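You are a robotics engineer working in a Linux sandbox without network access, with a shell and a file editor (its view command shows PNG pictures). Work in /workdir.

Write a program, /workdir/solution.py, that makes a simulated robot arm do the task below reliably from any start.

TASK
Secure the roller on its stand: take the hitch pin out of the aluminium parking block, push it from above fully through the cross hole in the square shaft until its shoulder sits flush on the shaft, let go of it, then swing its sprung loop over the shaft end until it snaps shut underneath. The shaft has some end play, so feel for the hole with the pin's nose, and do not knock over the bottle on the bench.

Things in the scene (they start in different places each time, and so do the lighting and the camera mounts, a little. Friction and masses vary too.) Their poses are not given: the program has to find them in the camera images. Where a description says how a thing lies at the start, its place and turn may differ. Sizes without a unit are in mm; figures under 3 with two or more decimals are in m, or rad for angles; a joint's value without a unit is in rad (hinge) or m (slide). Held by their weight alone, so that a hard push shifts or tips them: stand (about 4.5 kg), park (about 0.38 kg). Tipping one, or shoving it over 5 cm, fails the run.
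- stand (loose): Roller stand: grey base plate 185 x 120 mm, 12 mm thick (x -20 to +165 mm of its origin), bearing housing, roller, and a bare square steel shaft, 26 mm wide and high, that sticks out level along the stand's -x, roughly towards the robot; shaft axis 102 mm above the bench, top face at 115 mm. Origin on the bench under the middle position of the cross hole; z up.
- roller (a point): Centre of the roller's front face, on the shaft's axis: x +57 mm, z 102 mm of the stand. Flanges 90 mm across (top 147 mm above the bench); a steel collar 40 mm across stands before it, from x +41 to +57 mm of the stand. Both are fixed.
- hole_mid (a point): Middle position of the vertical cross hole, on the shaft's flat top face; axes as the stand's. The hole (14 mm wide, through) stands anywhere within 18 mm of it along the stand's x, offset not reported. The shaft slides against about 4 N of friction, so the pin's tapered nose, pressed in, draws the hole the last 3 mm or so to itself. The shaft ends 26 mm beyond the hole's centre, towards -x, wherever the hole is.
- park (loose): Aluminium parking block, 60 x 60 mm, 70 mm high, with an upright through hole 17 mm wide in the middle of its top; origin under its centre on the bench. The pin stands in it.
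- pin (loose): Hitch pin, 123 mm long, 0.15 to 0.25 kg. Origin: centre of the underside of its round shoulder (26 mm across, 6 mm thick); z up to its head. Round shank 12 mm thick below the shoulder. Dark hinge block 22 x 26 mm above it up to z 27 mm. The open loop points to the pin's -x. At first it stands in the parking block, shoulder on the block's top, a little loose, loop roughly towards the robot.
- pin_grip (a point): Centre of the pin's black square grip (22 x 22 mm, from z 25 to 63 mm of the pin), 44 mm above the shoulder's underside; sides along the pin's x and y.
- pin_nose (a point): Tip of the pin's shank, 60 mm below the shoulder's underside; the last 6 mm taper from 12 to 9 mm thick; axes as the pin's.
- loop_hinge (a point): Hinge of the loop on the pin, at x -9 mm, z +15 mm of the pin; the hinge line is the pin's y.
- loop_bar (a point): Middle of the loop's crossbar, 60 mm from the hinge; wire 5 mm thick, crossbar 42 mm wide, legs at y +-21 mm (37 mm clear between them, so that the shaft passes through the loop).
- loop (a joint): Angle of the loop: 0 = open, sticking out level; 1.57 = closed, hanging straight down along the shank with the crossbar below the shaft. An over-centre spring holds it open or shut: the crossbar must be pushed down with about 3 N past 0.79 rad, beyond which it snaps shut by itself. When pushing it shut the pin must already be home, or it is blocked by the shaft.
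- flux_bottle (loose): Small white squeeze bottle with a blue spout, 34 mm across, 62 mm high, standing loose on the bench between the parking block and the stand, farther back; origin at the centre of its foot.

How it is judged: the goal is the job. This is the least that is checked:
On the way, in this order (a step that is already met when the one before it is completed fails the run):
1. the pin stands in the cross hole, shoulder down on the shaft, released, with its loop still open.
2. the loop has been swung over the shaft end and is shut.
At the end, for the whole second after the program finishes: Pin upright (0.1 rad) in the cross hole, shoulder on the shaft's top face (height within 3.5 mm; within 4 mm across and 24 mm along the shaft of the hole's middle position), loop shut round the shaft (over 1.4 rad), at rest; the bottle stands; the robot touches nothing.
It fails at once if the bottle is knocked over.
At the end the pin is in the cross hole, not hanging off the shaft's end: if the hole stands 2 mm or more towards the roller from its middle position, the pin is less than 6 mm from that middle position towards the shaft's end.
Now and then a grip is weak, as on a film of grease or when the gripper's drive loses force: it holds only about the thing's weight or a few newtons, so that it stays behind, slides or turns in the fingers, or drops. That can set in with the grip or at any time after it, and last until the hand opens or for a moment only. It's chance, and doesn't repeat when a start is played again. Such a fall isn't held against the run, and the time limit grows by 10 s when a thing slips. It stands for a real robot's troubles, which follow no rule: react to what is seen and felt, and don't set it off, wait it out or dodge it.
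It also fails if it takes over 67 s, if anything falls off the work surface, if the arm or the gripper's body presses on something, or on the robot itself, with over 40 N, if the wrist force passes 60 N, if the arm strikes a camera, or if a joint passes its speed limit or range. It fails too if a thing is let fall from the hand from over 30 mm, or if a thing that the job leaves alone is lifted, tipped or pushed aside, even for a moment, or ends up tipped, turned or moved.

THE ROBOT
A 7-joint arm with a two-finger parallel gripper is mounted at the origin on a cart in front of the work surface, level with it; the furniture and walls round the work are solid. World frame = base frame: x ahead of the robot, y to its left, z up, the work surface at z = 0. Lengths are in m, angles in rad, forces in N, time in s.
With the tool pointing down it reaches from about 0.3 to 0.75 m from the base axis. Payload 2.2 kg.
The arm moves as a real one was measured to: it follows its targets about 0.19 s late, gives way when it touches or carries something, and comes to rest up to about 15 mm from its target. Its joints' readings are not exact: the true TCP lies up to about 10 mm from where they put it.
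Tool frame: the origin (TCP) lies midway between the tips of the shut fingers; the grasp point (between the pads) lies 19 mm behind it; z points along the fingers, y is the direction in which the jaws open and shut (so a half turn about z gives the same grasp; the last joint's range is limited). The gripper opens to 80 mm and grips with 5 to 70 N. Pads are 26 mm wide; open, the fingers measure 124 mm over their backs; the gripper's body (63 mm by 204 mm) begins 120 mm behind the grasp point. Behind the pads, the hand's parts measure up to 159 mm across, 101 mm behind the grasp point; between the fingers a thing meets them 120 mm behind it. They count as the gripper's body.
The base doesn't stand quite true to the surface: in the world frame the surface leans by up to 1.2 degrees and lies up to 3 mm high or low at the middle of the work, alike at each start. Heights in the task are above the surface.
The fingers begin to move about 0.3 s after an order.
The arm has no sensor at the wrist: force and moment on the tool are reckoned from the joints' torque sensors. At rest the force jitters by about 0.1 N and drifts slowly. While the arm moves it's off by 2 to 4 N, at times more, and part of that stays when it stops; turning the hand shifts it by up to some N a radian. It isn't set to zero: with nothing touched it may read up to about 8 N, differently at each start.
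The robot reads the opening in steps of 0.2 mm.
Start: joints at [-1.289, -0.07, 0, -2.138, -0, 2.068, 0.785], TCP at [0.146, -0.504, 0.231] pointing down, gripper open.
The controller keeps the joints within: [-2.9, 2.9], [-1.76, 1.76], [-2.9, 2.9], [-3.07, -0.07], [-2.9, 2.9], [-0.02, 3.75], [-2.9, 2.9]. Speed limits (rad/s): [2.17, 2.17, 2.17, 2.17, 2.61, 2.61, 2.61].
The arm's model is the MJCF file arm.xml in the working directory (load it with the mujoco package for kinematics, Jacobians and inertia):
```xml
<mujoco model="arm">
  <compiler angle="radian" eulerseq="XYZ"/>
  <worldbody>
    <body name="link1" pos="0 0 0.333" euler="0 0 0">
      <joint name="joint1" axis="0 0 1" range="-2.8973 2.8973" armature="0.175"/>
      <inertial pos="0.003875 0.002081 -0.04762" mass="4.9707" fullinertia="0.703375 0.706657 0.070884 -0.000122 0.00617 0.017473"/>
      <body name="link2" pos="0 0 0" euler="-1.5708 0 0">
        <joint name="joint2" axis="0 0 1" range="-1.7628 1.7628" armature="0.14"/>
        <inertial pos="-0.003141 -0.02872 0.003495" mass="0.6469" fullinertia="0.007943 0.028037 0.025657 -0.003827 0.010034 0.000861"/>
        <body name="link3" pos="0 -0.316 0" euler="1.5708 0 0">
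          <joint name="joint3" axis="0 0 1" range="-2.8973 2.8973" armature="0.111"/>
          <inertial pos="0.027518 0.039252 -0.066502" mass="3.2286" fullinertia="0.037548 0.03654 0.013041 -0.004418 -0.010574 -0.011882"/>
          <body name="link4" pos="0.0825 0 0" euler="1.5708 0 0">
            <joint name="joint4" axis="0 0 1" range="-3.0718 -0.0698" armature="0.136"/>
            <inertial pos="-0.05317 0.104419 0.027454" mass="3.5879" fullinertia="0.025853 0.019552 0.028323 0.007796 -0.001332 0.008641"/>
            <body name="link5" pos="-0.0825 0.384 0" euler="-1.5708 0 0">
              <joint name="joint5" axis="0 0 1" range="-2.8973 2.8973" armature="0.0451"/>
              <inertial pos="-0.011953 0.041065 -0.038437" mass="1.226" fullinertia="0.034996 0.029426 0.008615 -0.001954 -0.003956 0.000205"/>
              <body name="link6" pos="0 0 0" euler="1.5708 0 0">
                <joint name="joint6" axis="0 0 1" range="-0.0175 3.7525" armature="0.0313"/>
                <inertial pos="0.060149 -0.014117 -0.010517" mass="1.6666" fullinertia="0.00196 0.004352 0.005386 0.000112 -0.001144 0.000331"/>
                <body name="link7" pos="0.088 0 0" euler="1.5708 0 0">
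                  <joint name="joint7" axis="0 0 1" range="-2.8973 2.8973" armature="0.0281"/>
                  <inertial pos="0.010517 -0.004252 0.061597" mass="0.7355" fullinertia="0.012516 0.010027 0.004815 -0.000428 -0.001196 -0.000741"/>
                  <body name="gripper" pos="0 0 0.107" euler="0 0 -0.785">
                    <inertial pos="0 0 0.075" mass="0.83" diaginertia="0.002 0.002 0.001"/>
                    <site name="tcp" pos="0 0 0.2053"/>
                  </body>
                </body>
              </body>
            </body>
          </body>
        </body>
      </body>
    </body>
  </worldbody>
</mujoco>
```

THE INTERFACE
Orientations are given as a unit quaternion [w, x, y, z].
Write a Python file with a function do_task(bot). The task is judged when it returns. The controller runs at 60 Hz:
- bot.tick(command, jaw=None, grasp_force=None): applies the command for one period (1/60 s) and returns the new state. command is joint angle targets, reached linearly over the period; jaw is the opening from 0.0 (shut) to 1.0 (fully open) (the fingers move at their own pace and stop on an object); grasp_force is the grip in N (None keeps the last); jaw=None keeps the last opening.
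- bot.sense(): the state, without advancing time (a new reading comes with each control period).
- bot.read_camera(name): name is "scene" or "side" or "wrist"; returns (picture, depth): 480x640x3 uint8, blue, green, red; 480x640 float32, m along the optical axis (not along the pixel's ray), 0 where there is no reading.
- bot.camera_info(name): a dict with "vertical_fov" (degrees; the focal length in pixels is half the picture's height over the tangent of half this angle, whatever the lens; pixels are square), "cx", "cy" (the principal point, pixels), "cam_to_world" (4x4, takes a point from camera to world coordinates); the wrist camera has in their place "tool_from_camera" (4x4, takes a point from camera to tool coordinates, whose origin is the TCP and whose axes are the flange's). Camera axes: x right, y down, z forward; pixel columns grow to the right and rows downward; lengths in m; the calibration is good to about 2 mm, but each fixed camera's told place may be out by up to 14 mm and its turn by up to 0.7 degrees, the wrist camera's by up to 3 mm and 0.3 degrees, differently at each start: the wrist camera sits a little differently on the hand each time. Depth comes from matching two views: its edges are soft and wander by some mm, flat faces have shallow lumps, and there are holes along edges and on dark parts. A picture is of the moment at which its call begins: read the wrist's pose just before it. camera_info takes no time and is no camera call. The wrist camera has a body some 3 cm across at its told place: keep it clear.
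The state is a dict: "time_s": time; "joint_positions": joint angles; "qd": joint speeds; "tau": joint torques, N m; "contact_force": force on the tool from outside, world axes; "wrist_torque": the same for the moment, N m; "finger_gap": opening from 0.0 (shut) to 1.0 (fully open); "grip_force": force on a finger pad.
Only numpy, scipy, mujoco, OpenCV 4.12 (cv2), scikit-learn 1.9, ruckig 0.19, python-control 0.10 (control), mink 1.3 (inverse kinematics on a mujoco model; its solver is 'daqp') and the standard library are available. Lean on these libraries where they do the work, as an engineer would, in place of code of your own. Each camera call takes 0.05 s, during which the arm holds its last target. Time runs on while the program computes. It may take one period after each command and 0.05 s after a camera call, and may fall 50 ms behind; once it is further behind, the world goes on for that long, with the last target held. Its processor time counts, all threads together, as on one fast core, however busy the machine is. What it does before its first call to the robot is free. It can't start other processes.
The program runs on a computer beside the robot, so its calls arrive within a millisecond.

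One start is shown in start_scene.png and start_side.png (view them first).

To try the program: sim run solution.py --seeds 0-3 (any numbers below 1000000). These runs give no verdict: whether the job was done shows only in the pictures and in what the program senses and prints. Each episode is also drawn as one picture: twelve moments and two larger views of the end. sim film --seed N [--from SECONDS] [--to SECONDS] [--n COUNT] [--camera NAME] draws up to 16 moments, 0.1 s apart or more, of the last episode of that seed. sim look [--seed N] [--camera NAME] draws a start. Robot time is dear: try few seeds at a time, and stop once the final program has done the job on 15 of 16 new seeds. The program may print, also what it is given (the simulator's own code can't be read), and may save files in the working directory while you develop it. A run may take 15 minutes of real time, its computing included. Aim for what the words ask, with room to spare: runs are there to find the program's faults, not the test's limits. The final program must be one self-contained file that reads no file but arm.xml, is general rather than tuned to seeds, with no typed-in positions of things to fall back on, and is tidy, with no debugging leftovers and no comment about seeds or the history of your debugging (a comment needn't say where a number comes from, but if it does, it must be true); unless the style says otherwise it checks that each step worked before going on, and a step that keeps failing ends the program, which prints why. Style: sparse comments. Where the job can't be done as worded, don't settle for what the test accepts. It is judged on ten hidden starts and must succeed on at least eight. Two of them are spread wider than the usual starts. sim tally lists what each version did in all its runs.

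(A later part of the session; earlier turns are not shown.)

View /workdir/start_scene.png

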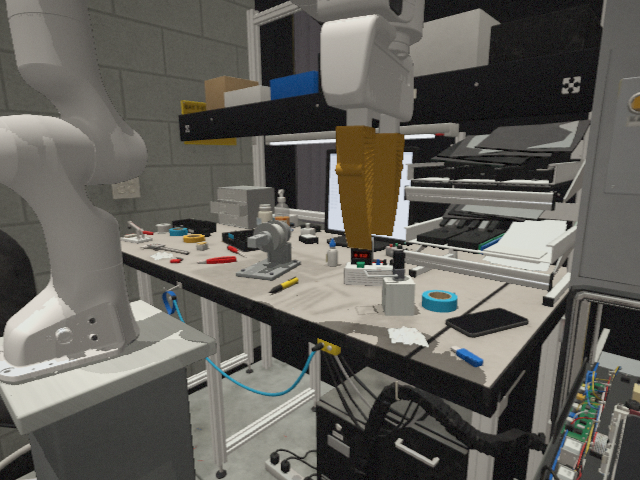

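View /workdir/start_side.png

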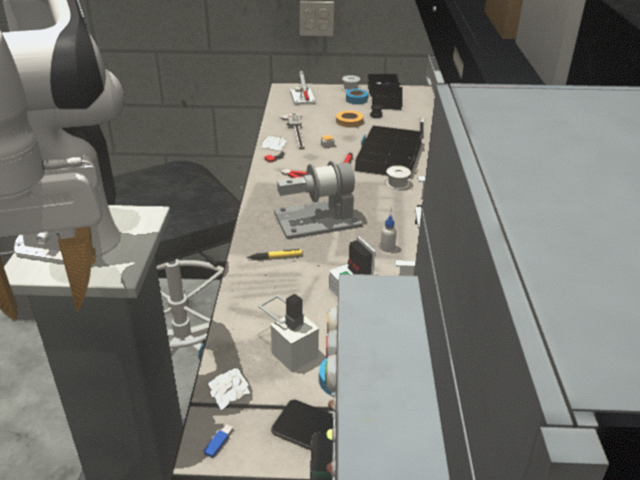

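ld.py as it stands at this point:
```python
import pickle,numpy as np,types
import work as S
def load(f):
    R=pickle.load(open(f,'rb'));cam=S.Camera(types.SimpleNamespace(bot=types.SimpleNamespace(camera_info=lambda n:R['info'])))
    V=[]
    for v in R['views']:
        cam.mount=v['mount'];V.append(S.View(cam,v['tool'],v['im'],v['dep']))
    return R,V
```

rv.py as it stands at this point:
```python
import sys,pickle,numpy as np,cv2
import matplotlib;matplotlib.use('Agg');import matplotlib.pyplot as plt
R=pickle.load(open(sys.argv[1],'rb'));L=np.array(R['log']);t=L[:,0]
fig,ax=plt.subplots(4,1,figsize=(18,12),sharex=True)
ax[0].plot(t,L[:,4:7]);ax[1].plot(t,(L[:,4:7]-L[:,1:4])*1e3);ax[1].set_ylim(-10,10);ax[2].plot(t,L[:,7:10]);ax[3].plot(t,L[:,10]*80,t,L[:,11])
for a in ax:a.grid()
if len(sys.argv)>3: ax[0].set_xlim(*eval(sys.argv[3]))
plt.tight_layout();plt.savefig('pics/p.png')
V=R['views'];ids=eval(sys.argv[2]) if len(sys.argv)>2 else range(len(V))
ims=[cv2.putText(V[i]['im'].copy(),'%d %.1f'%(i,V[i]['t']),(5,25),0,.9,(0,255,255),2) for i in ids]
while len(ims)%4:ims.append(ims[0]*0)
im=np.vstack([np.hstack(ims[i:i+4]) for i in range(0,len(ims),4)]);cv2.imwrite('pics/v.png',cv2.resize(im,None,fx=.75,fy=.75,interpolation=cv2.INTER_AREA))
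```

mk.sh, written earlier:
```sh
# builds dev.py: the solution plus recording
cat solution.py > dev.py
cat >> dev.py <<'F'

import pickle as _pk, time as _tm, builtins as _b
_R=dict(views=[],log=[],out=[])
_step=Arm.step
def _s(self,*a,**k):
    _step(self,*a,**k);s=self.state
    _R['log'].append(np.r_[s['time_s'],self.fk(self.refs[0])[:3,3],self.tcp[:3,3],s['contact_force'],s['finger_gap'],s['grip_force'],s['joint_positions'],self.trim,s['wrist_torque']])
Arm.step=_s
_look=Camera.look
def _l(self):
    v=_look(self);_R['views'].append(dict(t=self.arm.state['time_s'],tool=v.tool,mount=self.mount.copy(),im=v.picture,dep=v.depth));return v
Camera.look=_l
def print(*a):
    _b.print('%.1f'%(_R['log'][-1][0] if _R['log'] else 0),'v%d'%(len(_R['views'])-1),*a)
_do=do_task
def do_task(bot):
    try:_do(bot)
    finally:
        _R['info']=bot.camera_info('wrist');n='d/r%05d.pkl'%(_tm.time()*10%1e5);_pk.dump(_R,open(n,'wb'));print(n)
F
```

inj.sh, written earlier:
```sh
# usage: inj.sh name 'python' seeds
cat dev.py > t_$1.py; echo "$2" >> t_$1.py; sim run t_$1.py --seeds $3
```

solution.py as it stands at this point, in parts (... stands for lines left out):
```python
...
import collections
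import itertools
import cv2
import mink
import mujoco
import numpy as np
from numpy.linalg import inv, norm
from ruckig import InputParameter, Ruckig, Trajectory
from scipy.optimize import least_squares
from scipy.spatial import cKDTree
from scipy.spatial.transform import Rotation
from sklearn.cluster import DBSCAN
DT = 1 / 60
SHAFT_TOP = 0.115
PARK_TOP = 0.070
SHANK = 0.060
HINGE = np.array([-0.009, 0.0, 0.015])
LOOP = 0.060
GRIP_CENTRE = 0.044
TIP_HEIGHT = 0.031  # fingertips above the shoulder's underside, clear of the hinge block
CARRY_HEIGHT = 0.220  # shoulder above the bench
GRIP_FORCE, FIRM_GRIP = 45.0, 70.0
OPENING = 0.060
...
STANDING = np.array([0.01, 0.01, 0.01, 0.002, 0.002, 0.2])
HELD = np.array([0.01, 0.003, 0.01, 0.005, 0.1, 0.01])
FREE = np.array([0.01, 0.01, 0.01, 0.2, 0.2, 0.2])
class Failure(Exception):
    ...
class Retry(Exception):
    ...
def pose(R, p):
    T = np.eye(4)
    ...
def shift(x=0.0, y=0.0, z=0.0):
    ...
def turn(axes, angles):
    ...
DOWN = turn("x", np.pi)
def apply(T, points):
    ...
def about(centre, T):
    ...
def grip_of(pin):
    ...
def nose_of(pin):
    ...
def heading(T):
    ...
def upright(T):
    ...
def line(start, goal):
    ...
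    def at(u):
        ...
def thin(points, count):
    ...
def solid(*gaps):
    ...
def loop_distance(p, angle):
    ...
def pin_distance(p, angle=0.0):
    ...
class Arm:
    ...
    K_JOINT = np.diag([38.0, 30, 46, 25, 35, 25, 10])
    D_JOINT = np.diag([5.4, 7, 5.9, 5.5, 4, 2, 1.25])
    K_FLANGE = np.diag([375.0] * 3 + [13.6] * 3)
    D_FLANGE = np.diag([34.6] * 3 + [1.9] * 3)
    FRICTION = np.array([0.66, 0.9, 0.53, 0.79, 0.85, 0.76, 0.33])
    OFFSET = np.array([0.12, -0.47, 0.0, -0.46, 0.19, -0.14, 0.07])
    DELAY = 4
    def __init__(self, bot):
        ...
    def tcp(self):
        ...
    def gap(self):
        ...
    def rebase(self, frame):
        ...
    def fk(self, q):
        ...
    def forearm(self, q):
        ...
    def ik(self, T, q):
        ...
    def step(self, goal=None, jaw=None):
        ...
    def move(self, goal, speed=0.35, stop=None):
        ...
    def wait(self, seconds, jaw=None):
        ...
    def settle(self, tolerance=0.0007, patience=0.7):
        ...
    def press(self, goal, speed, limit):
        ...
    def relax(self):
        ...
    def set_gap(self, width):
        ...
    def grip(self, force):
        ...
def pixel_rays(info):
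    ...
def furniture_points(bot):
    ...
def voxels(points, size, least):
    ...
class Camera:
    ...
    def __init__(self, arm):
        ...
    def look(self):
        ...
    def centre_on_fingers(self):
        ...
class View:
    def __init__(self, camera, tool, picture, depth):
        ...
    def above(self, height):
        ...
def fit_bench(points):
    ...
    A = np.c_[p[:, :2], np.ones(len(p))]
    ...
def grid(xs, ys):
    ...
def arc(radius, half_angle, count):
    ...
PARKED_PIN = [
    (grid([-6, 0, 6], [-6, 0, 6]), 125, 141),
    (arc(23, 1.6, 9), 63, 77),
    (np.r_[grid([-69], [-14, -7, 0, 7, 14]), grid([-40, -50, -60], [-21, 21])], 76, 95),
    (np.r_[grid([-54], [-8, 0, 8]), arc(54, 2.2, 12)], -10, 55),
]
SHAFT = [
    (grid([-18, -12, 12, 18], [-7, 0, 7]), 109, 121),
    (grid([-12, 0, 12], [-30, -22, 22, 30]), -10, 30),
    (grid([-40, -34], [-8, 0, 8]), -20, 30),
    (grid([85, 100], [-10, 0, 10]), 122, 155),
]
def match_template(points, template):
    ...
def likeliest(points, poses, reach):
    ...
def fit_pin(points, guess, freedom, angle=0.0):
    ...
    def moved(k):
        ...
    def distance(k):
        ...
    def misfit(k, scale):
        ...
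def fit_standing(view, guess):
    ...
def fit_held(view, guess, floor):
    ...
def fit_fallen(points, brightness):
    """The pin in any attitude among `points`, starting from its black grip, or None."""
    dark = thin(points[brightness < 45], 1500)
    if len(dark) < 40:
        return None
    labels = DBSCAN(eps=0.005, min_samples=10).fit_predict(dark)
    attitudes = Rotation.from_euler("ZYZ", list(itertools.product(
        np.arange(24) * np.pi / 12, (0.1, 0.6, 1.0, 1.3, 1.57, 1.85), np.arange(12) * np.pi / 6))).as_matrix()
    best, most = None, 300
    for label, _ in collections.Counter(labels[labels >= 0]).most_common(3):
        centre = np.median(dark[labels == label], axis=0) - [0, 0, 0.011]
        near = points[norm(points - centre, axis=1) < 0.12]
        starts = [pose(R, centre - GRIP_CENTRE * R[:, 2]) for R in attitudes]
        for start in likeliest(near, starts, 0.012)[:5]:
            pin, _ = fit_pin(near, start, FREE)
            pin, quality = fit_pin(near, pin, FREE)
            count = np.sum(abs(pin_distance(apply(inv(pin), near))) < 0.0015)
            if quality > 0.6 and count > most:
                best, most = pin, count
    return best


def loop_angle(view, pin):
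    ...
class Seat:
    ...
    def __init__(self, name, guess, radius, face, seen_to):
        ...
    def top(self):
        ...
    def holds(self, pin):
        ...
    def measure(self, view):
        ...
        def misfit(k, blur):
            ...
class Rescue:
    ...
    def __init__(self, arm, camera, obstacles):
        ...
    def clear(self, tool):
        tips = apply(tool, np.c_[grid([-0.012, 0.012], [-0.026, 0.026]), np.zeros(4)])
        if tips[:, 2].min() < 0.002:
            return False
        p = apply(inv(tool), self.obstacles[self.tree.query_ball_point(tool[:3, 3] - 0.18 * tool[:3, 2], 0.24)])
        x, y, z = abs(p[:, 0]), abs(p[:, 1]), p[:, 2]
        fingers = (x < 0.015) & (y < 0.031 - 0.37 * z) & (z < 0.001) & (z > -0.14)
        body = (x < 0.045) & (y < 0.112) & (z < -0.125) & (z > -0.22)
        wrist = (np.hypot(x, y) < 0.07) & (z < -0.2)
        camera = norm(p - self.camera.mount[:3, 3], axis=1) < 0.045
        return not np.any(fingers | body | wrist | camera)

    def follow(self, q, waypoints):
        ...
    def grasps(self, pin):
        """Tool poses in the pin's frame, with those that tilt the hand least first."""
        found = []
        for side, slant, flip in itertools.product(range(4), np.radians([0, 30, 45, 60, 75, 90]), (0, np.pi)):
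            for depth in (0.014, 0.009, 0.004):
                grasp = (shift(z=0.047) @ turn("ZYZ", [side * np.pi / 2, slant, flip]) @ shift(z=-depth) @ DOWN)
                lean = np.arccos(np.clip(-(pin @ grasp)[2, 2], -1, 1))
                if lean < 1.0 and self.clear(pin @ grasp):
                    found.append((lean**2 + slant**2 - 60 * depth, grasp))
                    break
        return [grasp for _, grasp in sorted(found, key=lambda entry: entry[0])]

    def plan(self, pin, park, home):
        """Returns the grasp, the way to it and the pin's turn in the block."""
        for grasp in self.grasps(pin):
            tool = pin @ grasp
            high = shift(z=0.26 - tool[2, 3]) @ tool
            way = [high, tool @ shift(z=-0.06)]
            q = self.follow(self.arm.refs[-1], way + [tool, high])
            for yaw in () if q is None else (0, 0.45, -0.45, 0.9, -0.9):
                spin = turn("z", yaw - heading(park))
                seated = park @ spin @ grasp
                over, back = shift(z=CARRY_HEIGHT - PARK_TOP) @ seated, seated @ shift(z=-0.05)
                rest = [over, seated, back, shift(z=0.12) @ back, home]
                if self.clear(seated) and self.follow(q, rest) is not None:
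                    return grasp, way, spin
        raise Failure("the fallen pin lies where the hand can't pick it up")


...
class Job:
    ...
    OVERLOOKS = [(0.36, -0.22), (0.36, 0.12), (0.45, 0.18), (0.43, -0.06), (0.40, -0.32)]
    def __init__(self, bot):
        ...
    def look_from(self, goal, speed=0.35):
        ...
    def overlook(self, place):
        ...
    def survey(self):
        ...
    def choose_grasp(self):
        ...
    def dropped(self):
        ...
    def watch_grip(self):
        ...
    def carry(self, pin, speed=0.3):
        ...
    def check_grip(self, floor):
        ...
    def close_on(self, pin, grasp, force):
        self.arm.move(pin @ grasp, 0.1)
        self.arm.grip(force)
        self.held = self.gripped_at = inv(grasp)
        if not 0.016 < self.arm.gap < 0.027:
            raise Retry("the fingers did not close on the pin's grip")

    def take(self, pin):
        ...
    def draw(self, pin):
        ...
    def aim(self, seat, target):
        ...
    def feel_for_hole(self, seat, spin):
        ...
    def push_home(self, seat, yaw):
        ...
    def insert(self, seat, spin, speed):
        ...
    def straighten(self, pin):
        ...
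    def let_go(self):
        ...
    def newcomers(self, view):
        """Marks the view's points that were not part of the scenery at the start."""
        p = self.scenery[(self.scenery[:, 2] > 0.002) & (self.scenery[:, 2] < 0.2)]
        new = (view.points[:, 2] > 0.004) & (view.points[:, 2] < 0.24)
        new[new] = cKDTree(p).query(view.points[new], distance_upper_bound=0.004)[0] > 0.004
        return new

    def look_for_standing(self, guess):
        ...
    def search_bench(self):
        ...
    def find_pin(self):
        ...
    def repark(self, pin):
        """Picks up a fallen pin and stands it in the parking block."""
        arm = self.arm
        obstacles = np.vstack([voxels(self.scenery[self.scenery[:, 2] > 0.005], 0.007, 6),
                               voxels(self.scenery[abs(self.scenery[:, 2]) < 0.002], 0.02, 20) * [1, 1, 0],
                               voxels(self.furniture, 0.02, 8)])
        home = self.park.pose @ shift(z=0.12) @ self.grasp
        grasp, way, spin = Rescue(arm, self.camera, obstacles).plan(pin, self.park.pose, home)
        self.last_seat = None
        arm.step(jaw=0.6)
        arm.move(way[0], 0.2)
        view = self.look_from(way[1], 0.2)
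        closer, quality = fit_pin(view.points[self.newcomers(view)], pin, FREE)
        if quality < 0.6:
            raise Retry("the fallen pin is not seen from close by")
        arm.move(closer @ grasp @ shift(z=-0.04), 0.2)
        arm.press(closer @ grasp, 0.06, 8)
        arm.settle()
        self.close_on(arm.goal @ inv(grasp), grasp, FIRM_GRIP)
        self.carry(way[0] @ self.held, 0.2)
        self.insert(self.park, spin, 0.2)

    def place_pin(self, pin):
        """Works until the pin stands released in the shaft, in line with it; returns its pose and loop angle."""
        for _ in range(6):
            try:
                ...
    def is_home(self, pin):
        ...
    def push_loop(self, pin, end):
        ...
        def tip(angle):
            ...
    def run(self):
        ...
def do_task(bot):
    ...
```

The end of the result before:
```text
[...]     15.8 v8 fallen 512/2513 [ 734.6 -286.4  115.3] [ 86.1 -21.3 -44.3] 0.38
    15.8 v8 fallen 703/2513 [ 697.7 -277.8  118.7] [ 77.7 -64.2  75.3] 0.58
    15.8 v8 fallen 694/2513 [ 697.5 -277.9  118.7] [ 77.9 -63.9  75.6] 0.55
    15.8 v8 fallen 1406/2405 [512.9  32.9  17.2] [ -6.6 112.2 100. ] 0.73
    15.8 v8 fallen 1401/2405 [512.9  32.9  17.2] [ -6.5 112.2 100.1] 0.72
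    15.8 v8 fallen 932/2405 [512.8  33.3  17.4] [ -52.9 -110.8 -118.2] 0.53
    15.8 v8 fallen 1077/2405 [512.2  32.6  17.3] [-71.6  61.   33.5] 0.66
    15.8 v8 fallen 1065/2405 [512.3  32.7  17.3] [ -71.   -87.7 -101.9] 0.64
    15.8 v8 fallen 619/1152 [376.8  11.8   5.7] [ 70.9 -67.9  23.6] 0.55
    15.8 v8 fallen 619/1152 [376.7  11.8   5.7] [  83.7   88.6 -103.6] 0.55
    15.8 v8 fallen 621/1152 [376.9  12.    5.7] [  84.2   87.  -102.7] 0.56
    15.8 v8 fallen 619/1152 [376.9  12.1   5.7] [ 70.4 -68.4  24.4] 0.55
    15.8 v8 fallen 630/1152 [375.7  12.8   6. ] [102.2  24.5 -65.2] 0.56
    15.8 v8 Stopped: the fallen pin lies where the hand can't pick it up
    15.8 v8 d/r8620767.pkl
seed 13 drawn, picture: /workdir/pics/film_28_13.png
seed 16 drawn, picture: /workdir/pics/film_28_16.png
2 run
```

```bash
cd /workdir; cat > pl.py <<'E'
from ld import *
import sys,time,collections
from work import *
S.show=lambda *a:None
def setup(f,vi=-1):
    R,V=load(f);L=np.array(R['log'])
    d=pickle.load(open('d/cap1.pkl','rb'))
    bot=types.SimpleNamespace(sense=lambda:dict(joint_positions=L[-1,12:19],contact_force=np.zeros(3)),camera_info=lambda n:R['info'] if n=='wrist' else d['scene'][1],read_camera=lambda n:d['scene'][0])
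    j=Job(bot);it=iter(V[1:]);j.camera.centre_on_fingers=lambda:0;j.look_from=lambda *a:next(it);j.survey()
    v=V[vi];new=j.newcomers(v);pin=fit_fallen(v.points[new],v.brightness[new])
    obs=np.vstack([voxels(j.scenery[j.scenery[:, 2] > 0.005], 0.007, 6),voxels(j.scenery[abs(j.scenery[:, 2]) < 0.002], 0.02, 20) * [1, 1, 0],voxels(j.furniture, 0.02, 8)])
    return j,pin,obs,V
if __name__=='__main__':
  ims=[]
  for f in sys.argv[1:]:
    j,pin,obs,V=setup(f);print(pin.round(3),len(obs));ims.append(load(f)[0]['views'][-1]['im'])
    r=Rescue(j.arm,j.camera,obs)
    def follow(q,way):
        for n,goal in enumerate(way):
            at,length=line(r.arm.fk(q),goal)
            for u in np.linspace(0,1,int(length/.025)+2)[1:]:
                tool,b=at(u),q;q=r.arm.ik(tool,q)
                why='fast' if max(abs(q-b))>.2 else 'reach' if abs(r.arm.fk(q)-tool).max()>.005 else 'hit' if not r.clear(tool) else 'arm' if r.tree.query(r.arm.forearm(q))[0].min()<.11 else None
                if why:print('  ',len(way),n,round(u,2),why,q.round(2),goal[:3,2].round(2),goal[:3,0].round(2));return None
        print('   ok',len(way));return q
    r.follow=follow;print(len(r.grasps(pin)))
    try:print(r.plan(pin,j.park.pose,j.park.pose@shift(z=.12)@j.grasp))
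    except Failure as e:print(e)
  cv2.imwrite('pics/v.png',np.hstack(ims))
E
python pl.py d/r8620294.pkl d/r8620767.pkl
```

View /workdir/pics/v.png

```text
survey 1.0 0.9791666666666666 [ 0.5205 -0.0515] 0.530000000000002 [0.5355 0.1615] -0.30999999999999894
lean 0.0
[[-0.001  0.044 -0.999  0.421]
 [ 0.898 -0.44  -0.021  0.059]
 [-0.44  -0.897 -0.039  0.017]
 [ 0.     0.     0.     1.   ]] 8890
0
the fallen pin lies where the hand can't pick it up
survey 0.8712121212121212 1.0 [ 0.4785 -0.2375] -0.8699999999999994 [0.4515 0.1705] -0.30999999999999894
lean 0.0
[[-0.866 -0.389  0.313  0.513]
 [ 0.267  0.17   0.949  0.033]
 [-0.422  0.906 -0.043  0.017]
 [ 0.     0.     0.     1.   ]] 8817
0
the fallen pin lies where the hand can't pick it up
```

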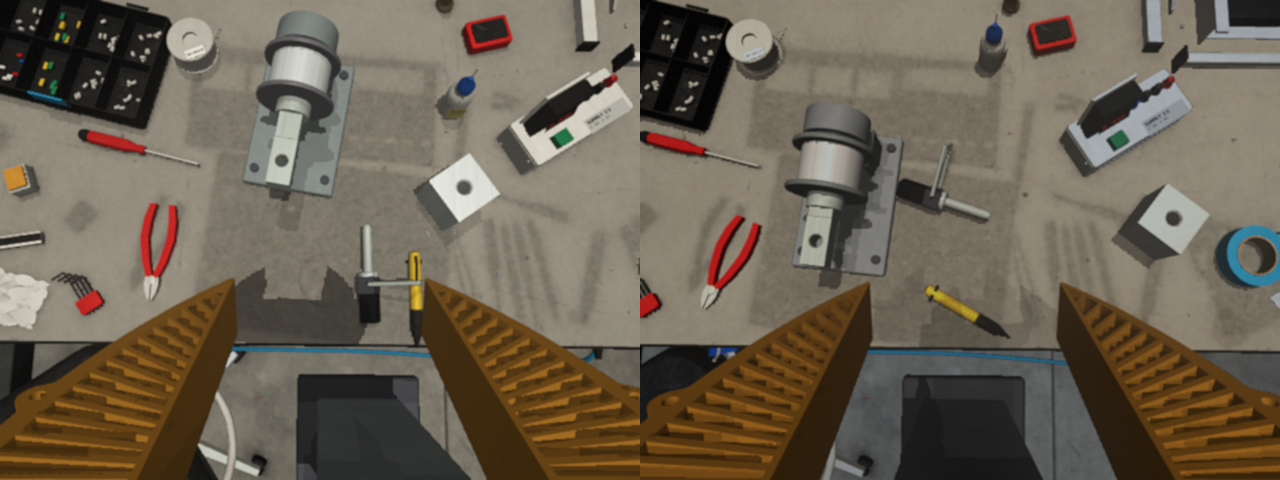

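```bash
cd /workdir; python - <<'E'
s=open('work.py').read()
a=s.index("        found = []\n");b=s.index("        return [grasp for _, grasp in sorted")
s=s[:a]+'''        found = []
        for side, slant, flip in itertools.product(range(4), np.radians([0, 30, 45, 60, 75, 90]), (0, np.pi)):
            options = []
            for roll, depth in itertools.product((0, -0.2, 0.2), (0.012, 0.008, 0.004, 0.001)):
                along = TIP_HEIGHT + depth * np.cos(slant) + 0.012 * np.sin(slant)
                grasp = shift(z=along) @ turn("ZYZ", [side * np.pi / 2 + roll, slant, flip]) @ shift(z=-depth) @ DOWN
                lean = np.arccos(np.clip(-(pin @ grasp)[2, 2], -1, 1))
                if lean < 1.0:
                    options.append((lean**2 + slant**2 + 1.5 * abs(roll) - 80 * depth, grasp))
            options.sort(key=lambda entry: entry[0])
            found += itertools.islice((entry for entry in options if self.clear(pin @ entry[1])), 1)
'''+s[b:]
s=s.replace("[-0.026, 0.026]), np.zeros(4)])\n        if tips[:, 2].min() < 0.002","[-0.021, 0.021]), np.zeros(4)])\n        if tips[:, 2].min() < 0.001")
s=s.replace("(y < 0.031 - 0.37 * z)","(y < 0.024 - 0.37 * z)").replace("arm.step(jaw=0.6)","arm.step(jaw=0.5)")
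s=s.replace("if not 0.016 < self.arm.gap < 0.027","if not 0.016 < self.arm.gap < 0.029")
s=s.replace('''        self.carry(way[0] @ self.held, 0.2)
''','''        self.carry(way[0] @ self.held, 0.2)
        view = self.camera.look()
        held, quality = fit_pin(apply(inv(view.tool), view.above(0.15)), self.held, FREE)
        show('rescued', inv(self.held) @ held, quality) #D
        if quality > 0.7:
            self.held = self.gripped_at = held
''')
s=s.replace('''        new = (view.points[:, 2] > 0.004) & (view.points[:, 2] < 0.24)
''','''        x, y, z = view.points.T
        (x0, y0), (x1, y1) = np.sort([self.park.pose[:2, 3], self.shaft.pose[:2, 3]], axis=0)
        new = (z > 0.004) & (z < 0.24) & (x > x0 - 0.2) & (x < x1 + 0.16) & (y > y0 - 0.2) & (y < y1 + 0.22)
''').replace("if quality > 0.6 and count > most","if quality > 0.64 and count > most")
open('work.py','w').write(s)
E
python pl.py d/r8620294.pkl d/r8620767.pkl d/r8272842.pkl d/r8273820.pkl d/r8275680.pkl
```

```text
survey 1.0 0.9791666666666666 [ 0.5205 -0.0515] 0.530000000000002 [0.5355 0.1615] -0.30999999999999894
lean 0.0
[[-0.001  0.044 -0.999  0.421]
 [ 0.898 -0.44  -0.021  0.059]
 [-0.44  -0.897 -0.039  0.017]
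 [ 0.     0.     0.     1.   ]] 8890
6
   4 0 0.81 reach [-0.66 -1.64  0.9  -2.89  1.06  1.96  2.78] [ 0.54 -0.21 -0.82] [-0.84 -0.14 -0.52]
   4 1 0.11 fast [ 0.77 -0.99 -0.34 -2.95 -0.97  2.17  1.74] [ 0.54 -0.21 -0.82] [0.84 0.14 0.52]
   ok 4
   ok 5
(array([[-5.14194065e-02, -9.80066578e-01,  1.91899838e-01,
         7.67599350e-04],
       [-2.53659896e-01,  1.98669331e-01,  9.46671619e-01,
         3.78668648e-03],
       [-9.65925826e-01,  3.16961915e-17, -2.58819045e-01,
         4.25911099e-02],
       [ 0.00000000e+00,  0.00000000e+00,  0.00000000e+00,
         1.00000000e+00]]), [array([[ 0.95389494,  0.01020006,  0.29996732,  0.37889858],
       [ 0.0854128 , -0.96732499, -0.23871954,  0.05732807],
       [ 0.28773093,  0.25333441, -0.92359763,  0.26      ],
       [ 0.        ,  0.        ,  0.        ,  1.        ]]), array([[ 0.95389494,  0.01020006,  0.29996732,  0.36090054],
       [ 0.0854128 , -0.96732499, -0.23871954,  0.07165124],
       [ 0.28773093,  0.25333441, -0.92359763,  0.06688389],
       [ 0.        ,  0.        ,  0.        ,  1.        ]])], array([[ 0.86280707,  0.50553334,  0.        ,  0.        ],
       [-0.50553334,  0.86280707, -0.        ,  0.        ],
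       [-0.        ,  0.        ,  1.        ,  0.        ],
       [ 0.        ,  0.        ,  0.        ,  1.        ]]))
survey 0.8712121212121212 1.0 [ 0.4785 -0.2375] -0.8699999999999994 [0.4515 0.1705] -0.30999999999999894
lean 0.0
[[-0.866 -0.389  0.313  0.513]
 [ 0.267  0.17   0.949  0.033]
 [-0.422  0.906 -0.043  0.017]
 [ 0.     0.     0.     1.   ]] 8817
0
the fallen pin lies where the hand can't pick it up
survey 0.9444444444444444 1.0 [ 0.5205 -0.0515] 0.46000000000000174 [0.5325 0.1585] -0.16999999999999882
lean 0.0
[[ 0.542  0.3    0.785  0.519]
 [ 0.714  0.327 -0.619  0.068]
 [-0.442  0.896 -0.037  0.017]
 [ 0.     0.     0.     1.   ]] 8892
0
the fallen pin lies where the hand can't pick it up
survey 0.8712121212121212 1.0 [ 0.4785 -0.2375] -0.7299999999999993 [0.4515 0.1705] -0.30999999999999894
lean 0.0
[[ 0.009 -0.985  0.174  0.515]
 [ 0.178  0.173  0.969  0.053]
 [-0.984  0.022  0.176  0.015]
 [ 0.     0.     0.     1.   ]] 8840
2
   4 3 0.3 hit [ 0.12  0.13  0.   -2.3   0.26  2.44  2.45] [ 0.01  0.18 -0.98] [-0.17 -0.97 -0.18]
   4 3 0.3 hit [ 0.11  0.13  0.01 -2.3   0.26  2.44 -0.69] [ 0.01  0.18 -0.98] [0.17 0.97 0.18]
the fallen pin lies where the hand can't pick it up
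survey 0.9555555555555555 1.0 [ 0.5325 -0.0545] 0.18000000000000146 [0.5415 0.1075] -0.30999999999999894
lean 0.0
[[ 0.602  0.798 -0.013  0.548]
 [-0.798  0.603  0.011  0.104]
 [ 0.016  0.004  1.     0.115]
 [ 0.     0.     0.     1.   ]] 8775
22
   ok 4
   ok 5
(array([[ 1.0000000e+00,  0.0000000e+00,  0.0000000e+00,  0.0000000e+00],
       [ 0.0000000e+00, -1.0000000e+00, -1.2246468e-16,  0.0000000e+00],
       [ 0.0000000e+00,  1.2246468e-16, -1.0000000e+00,  3.1000000e-02],
       [ 0.0000000e+00,  0.0000000e+00,  0.0000000e+00,  1.0000000e+00]]), [array([[ 0.60248324, -0.79802815,  0.01284621,  0.54790481],
       [-0.79796256, -0.60260884, -0.01087871,  0.10412352],
       [ 0.01642276, -0.00369656, -0.9998583 ,  0.26      ],
       [ 0.        ,  0.        ,  0.        ,  1.        ]]), array([[ 0.60248324, -0.79802815,  0.01284621,  0.54713404],
       [-0.79796256, -0.60260884, -0.01087871,  0.10477624],
       [ 0.01642276, -0.00369656, -0.9998583 ,  0.20559699],
       [ 0.        ,  0.        ,  0.        ,  1.        ]])], array([[ 0.98384369,  0.17902957,  0.        ,  0.        ],
       [-0.17902957,  0.98384369, -0.        ,  0.        ],
       [-0.        ,  0.        ,  1.        ,  0.        ],
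       [ 0.        ,  0.        ,  0.        ,  1.        ]]))
```

```bash
cd /workdir; python - <<'E'
s=open('work.py').read()
s=s.replace("way + [tool, high])","way + [tool] + way[::-1])")
s=s.replace("        self.carry(way[0] @ self.held, 0.2)\n","        for tool in way[::-1]:\n            self.carry(tool @ self.held, 0.2)\n")
open('work.py','w').write(s)
E
sh mk.sh; sh inj.sh drop "T=15
$(cat drop.txt)" 13 | grep -v fallen\ [0-9] | tee o.txt; python rv.py $(grep -o 'd/r.*pkl' o.txt) "range(8,min(24,len(V)))"
```

View /workdir/pics/v.png

```text
seed 13: ran (17.07 s, 0.48 s of it while the program computed)
  peaks (forces smoothed over 0.04 s; joint_speed as a share of its limit): {'wrist_N': 4.16, 'joint_speed': 0.74}
  printed:
    3.5 v2 survey 1.0 0.9791666666666666 [ 0.5205 -0.0515] 0.530000000000002 [0.5355 0.1615] -0.30999999999999894
    3.5 v2 lean 0.0
    5.2 v3 shaft [ 1.3  0.4 -2.2] [0.  0.  7.6] 0.96
    7.4 v4 standing [-3.6  0.1 -2.5] [-0.1  0.1 -0.5] 0.95
    8.5 v5 standing [-0.1  1.  -0. ] [-0.1  0.1 -0.1] 0.94
    10.1 v6 held [0.  0.  0.2] [-0.1  0.2  0.1] 0.96
    11.0 v7 held [-0.2 -0.2  0.2] [-0.   0.4 -0.4] 0.97
    12.0 v7 Trying again: the pin has left the fingers
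    15.3 v8 Stopped: the fallen pin lies where the hand can't pick it up
    15.3 v8 d/r8762690.pkl
seed 13 drawn, picture: /workdir/pics/film_29_13.png
1 run
```

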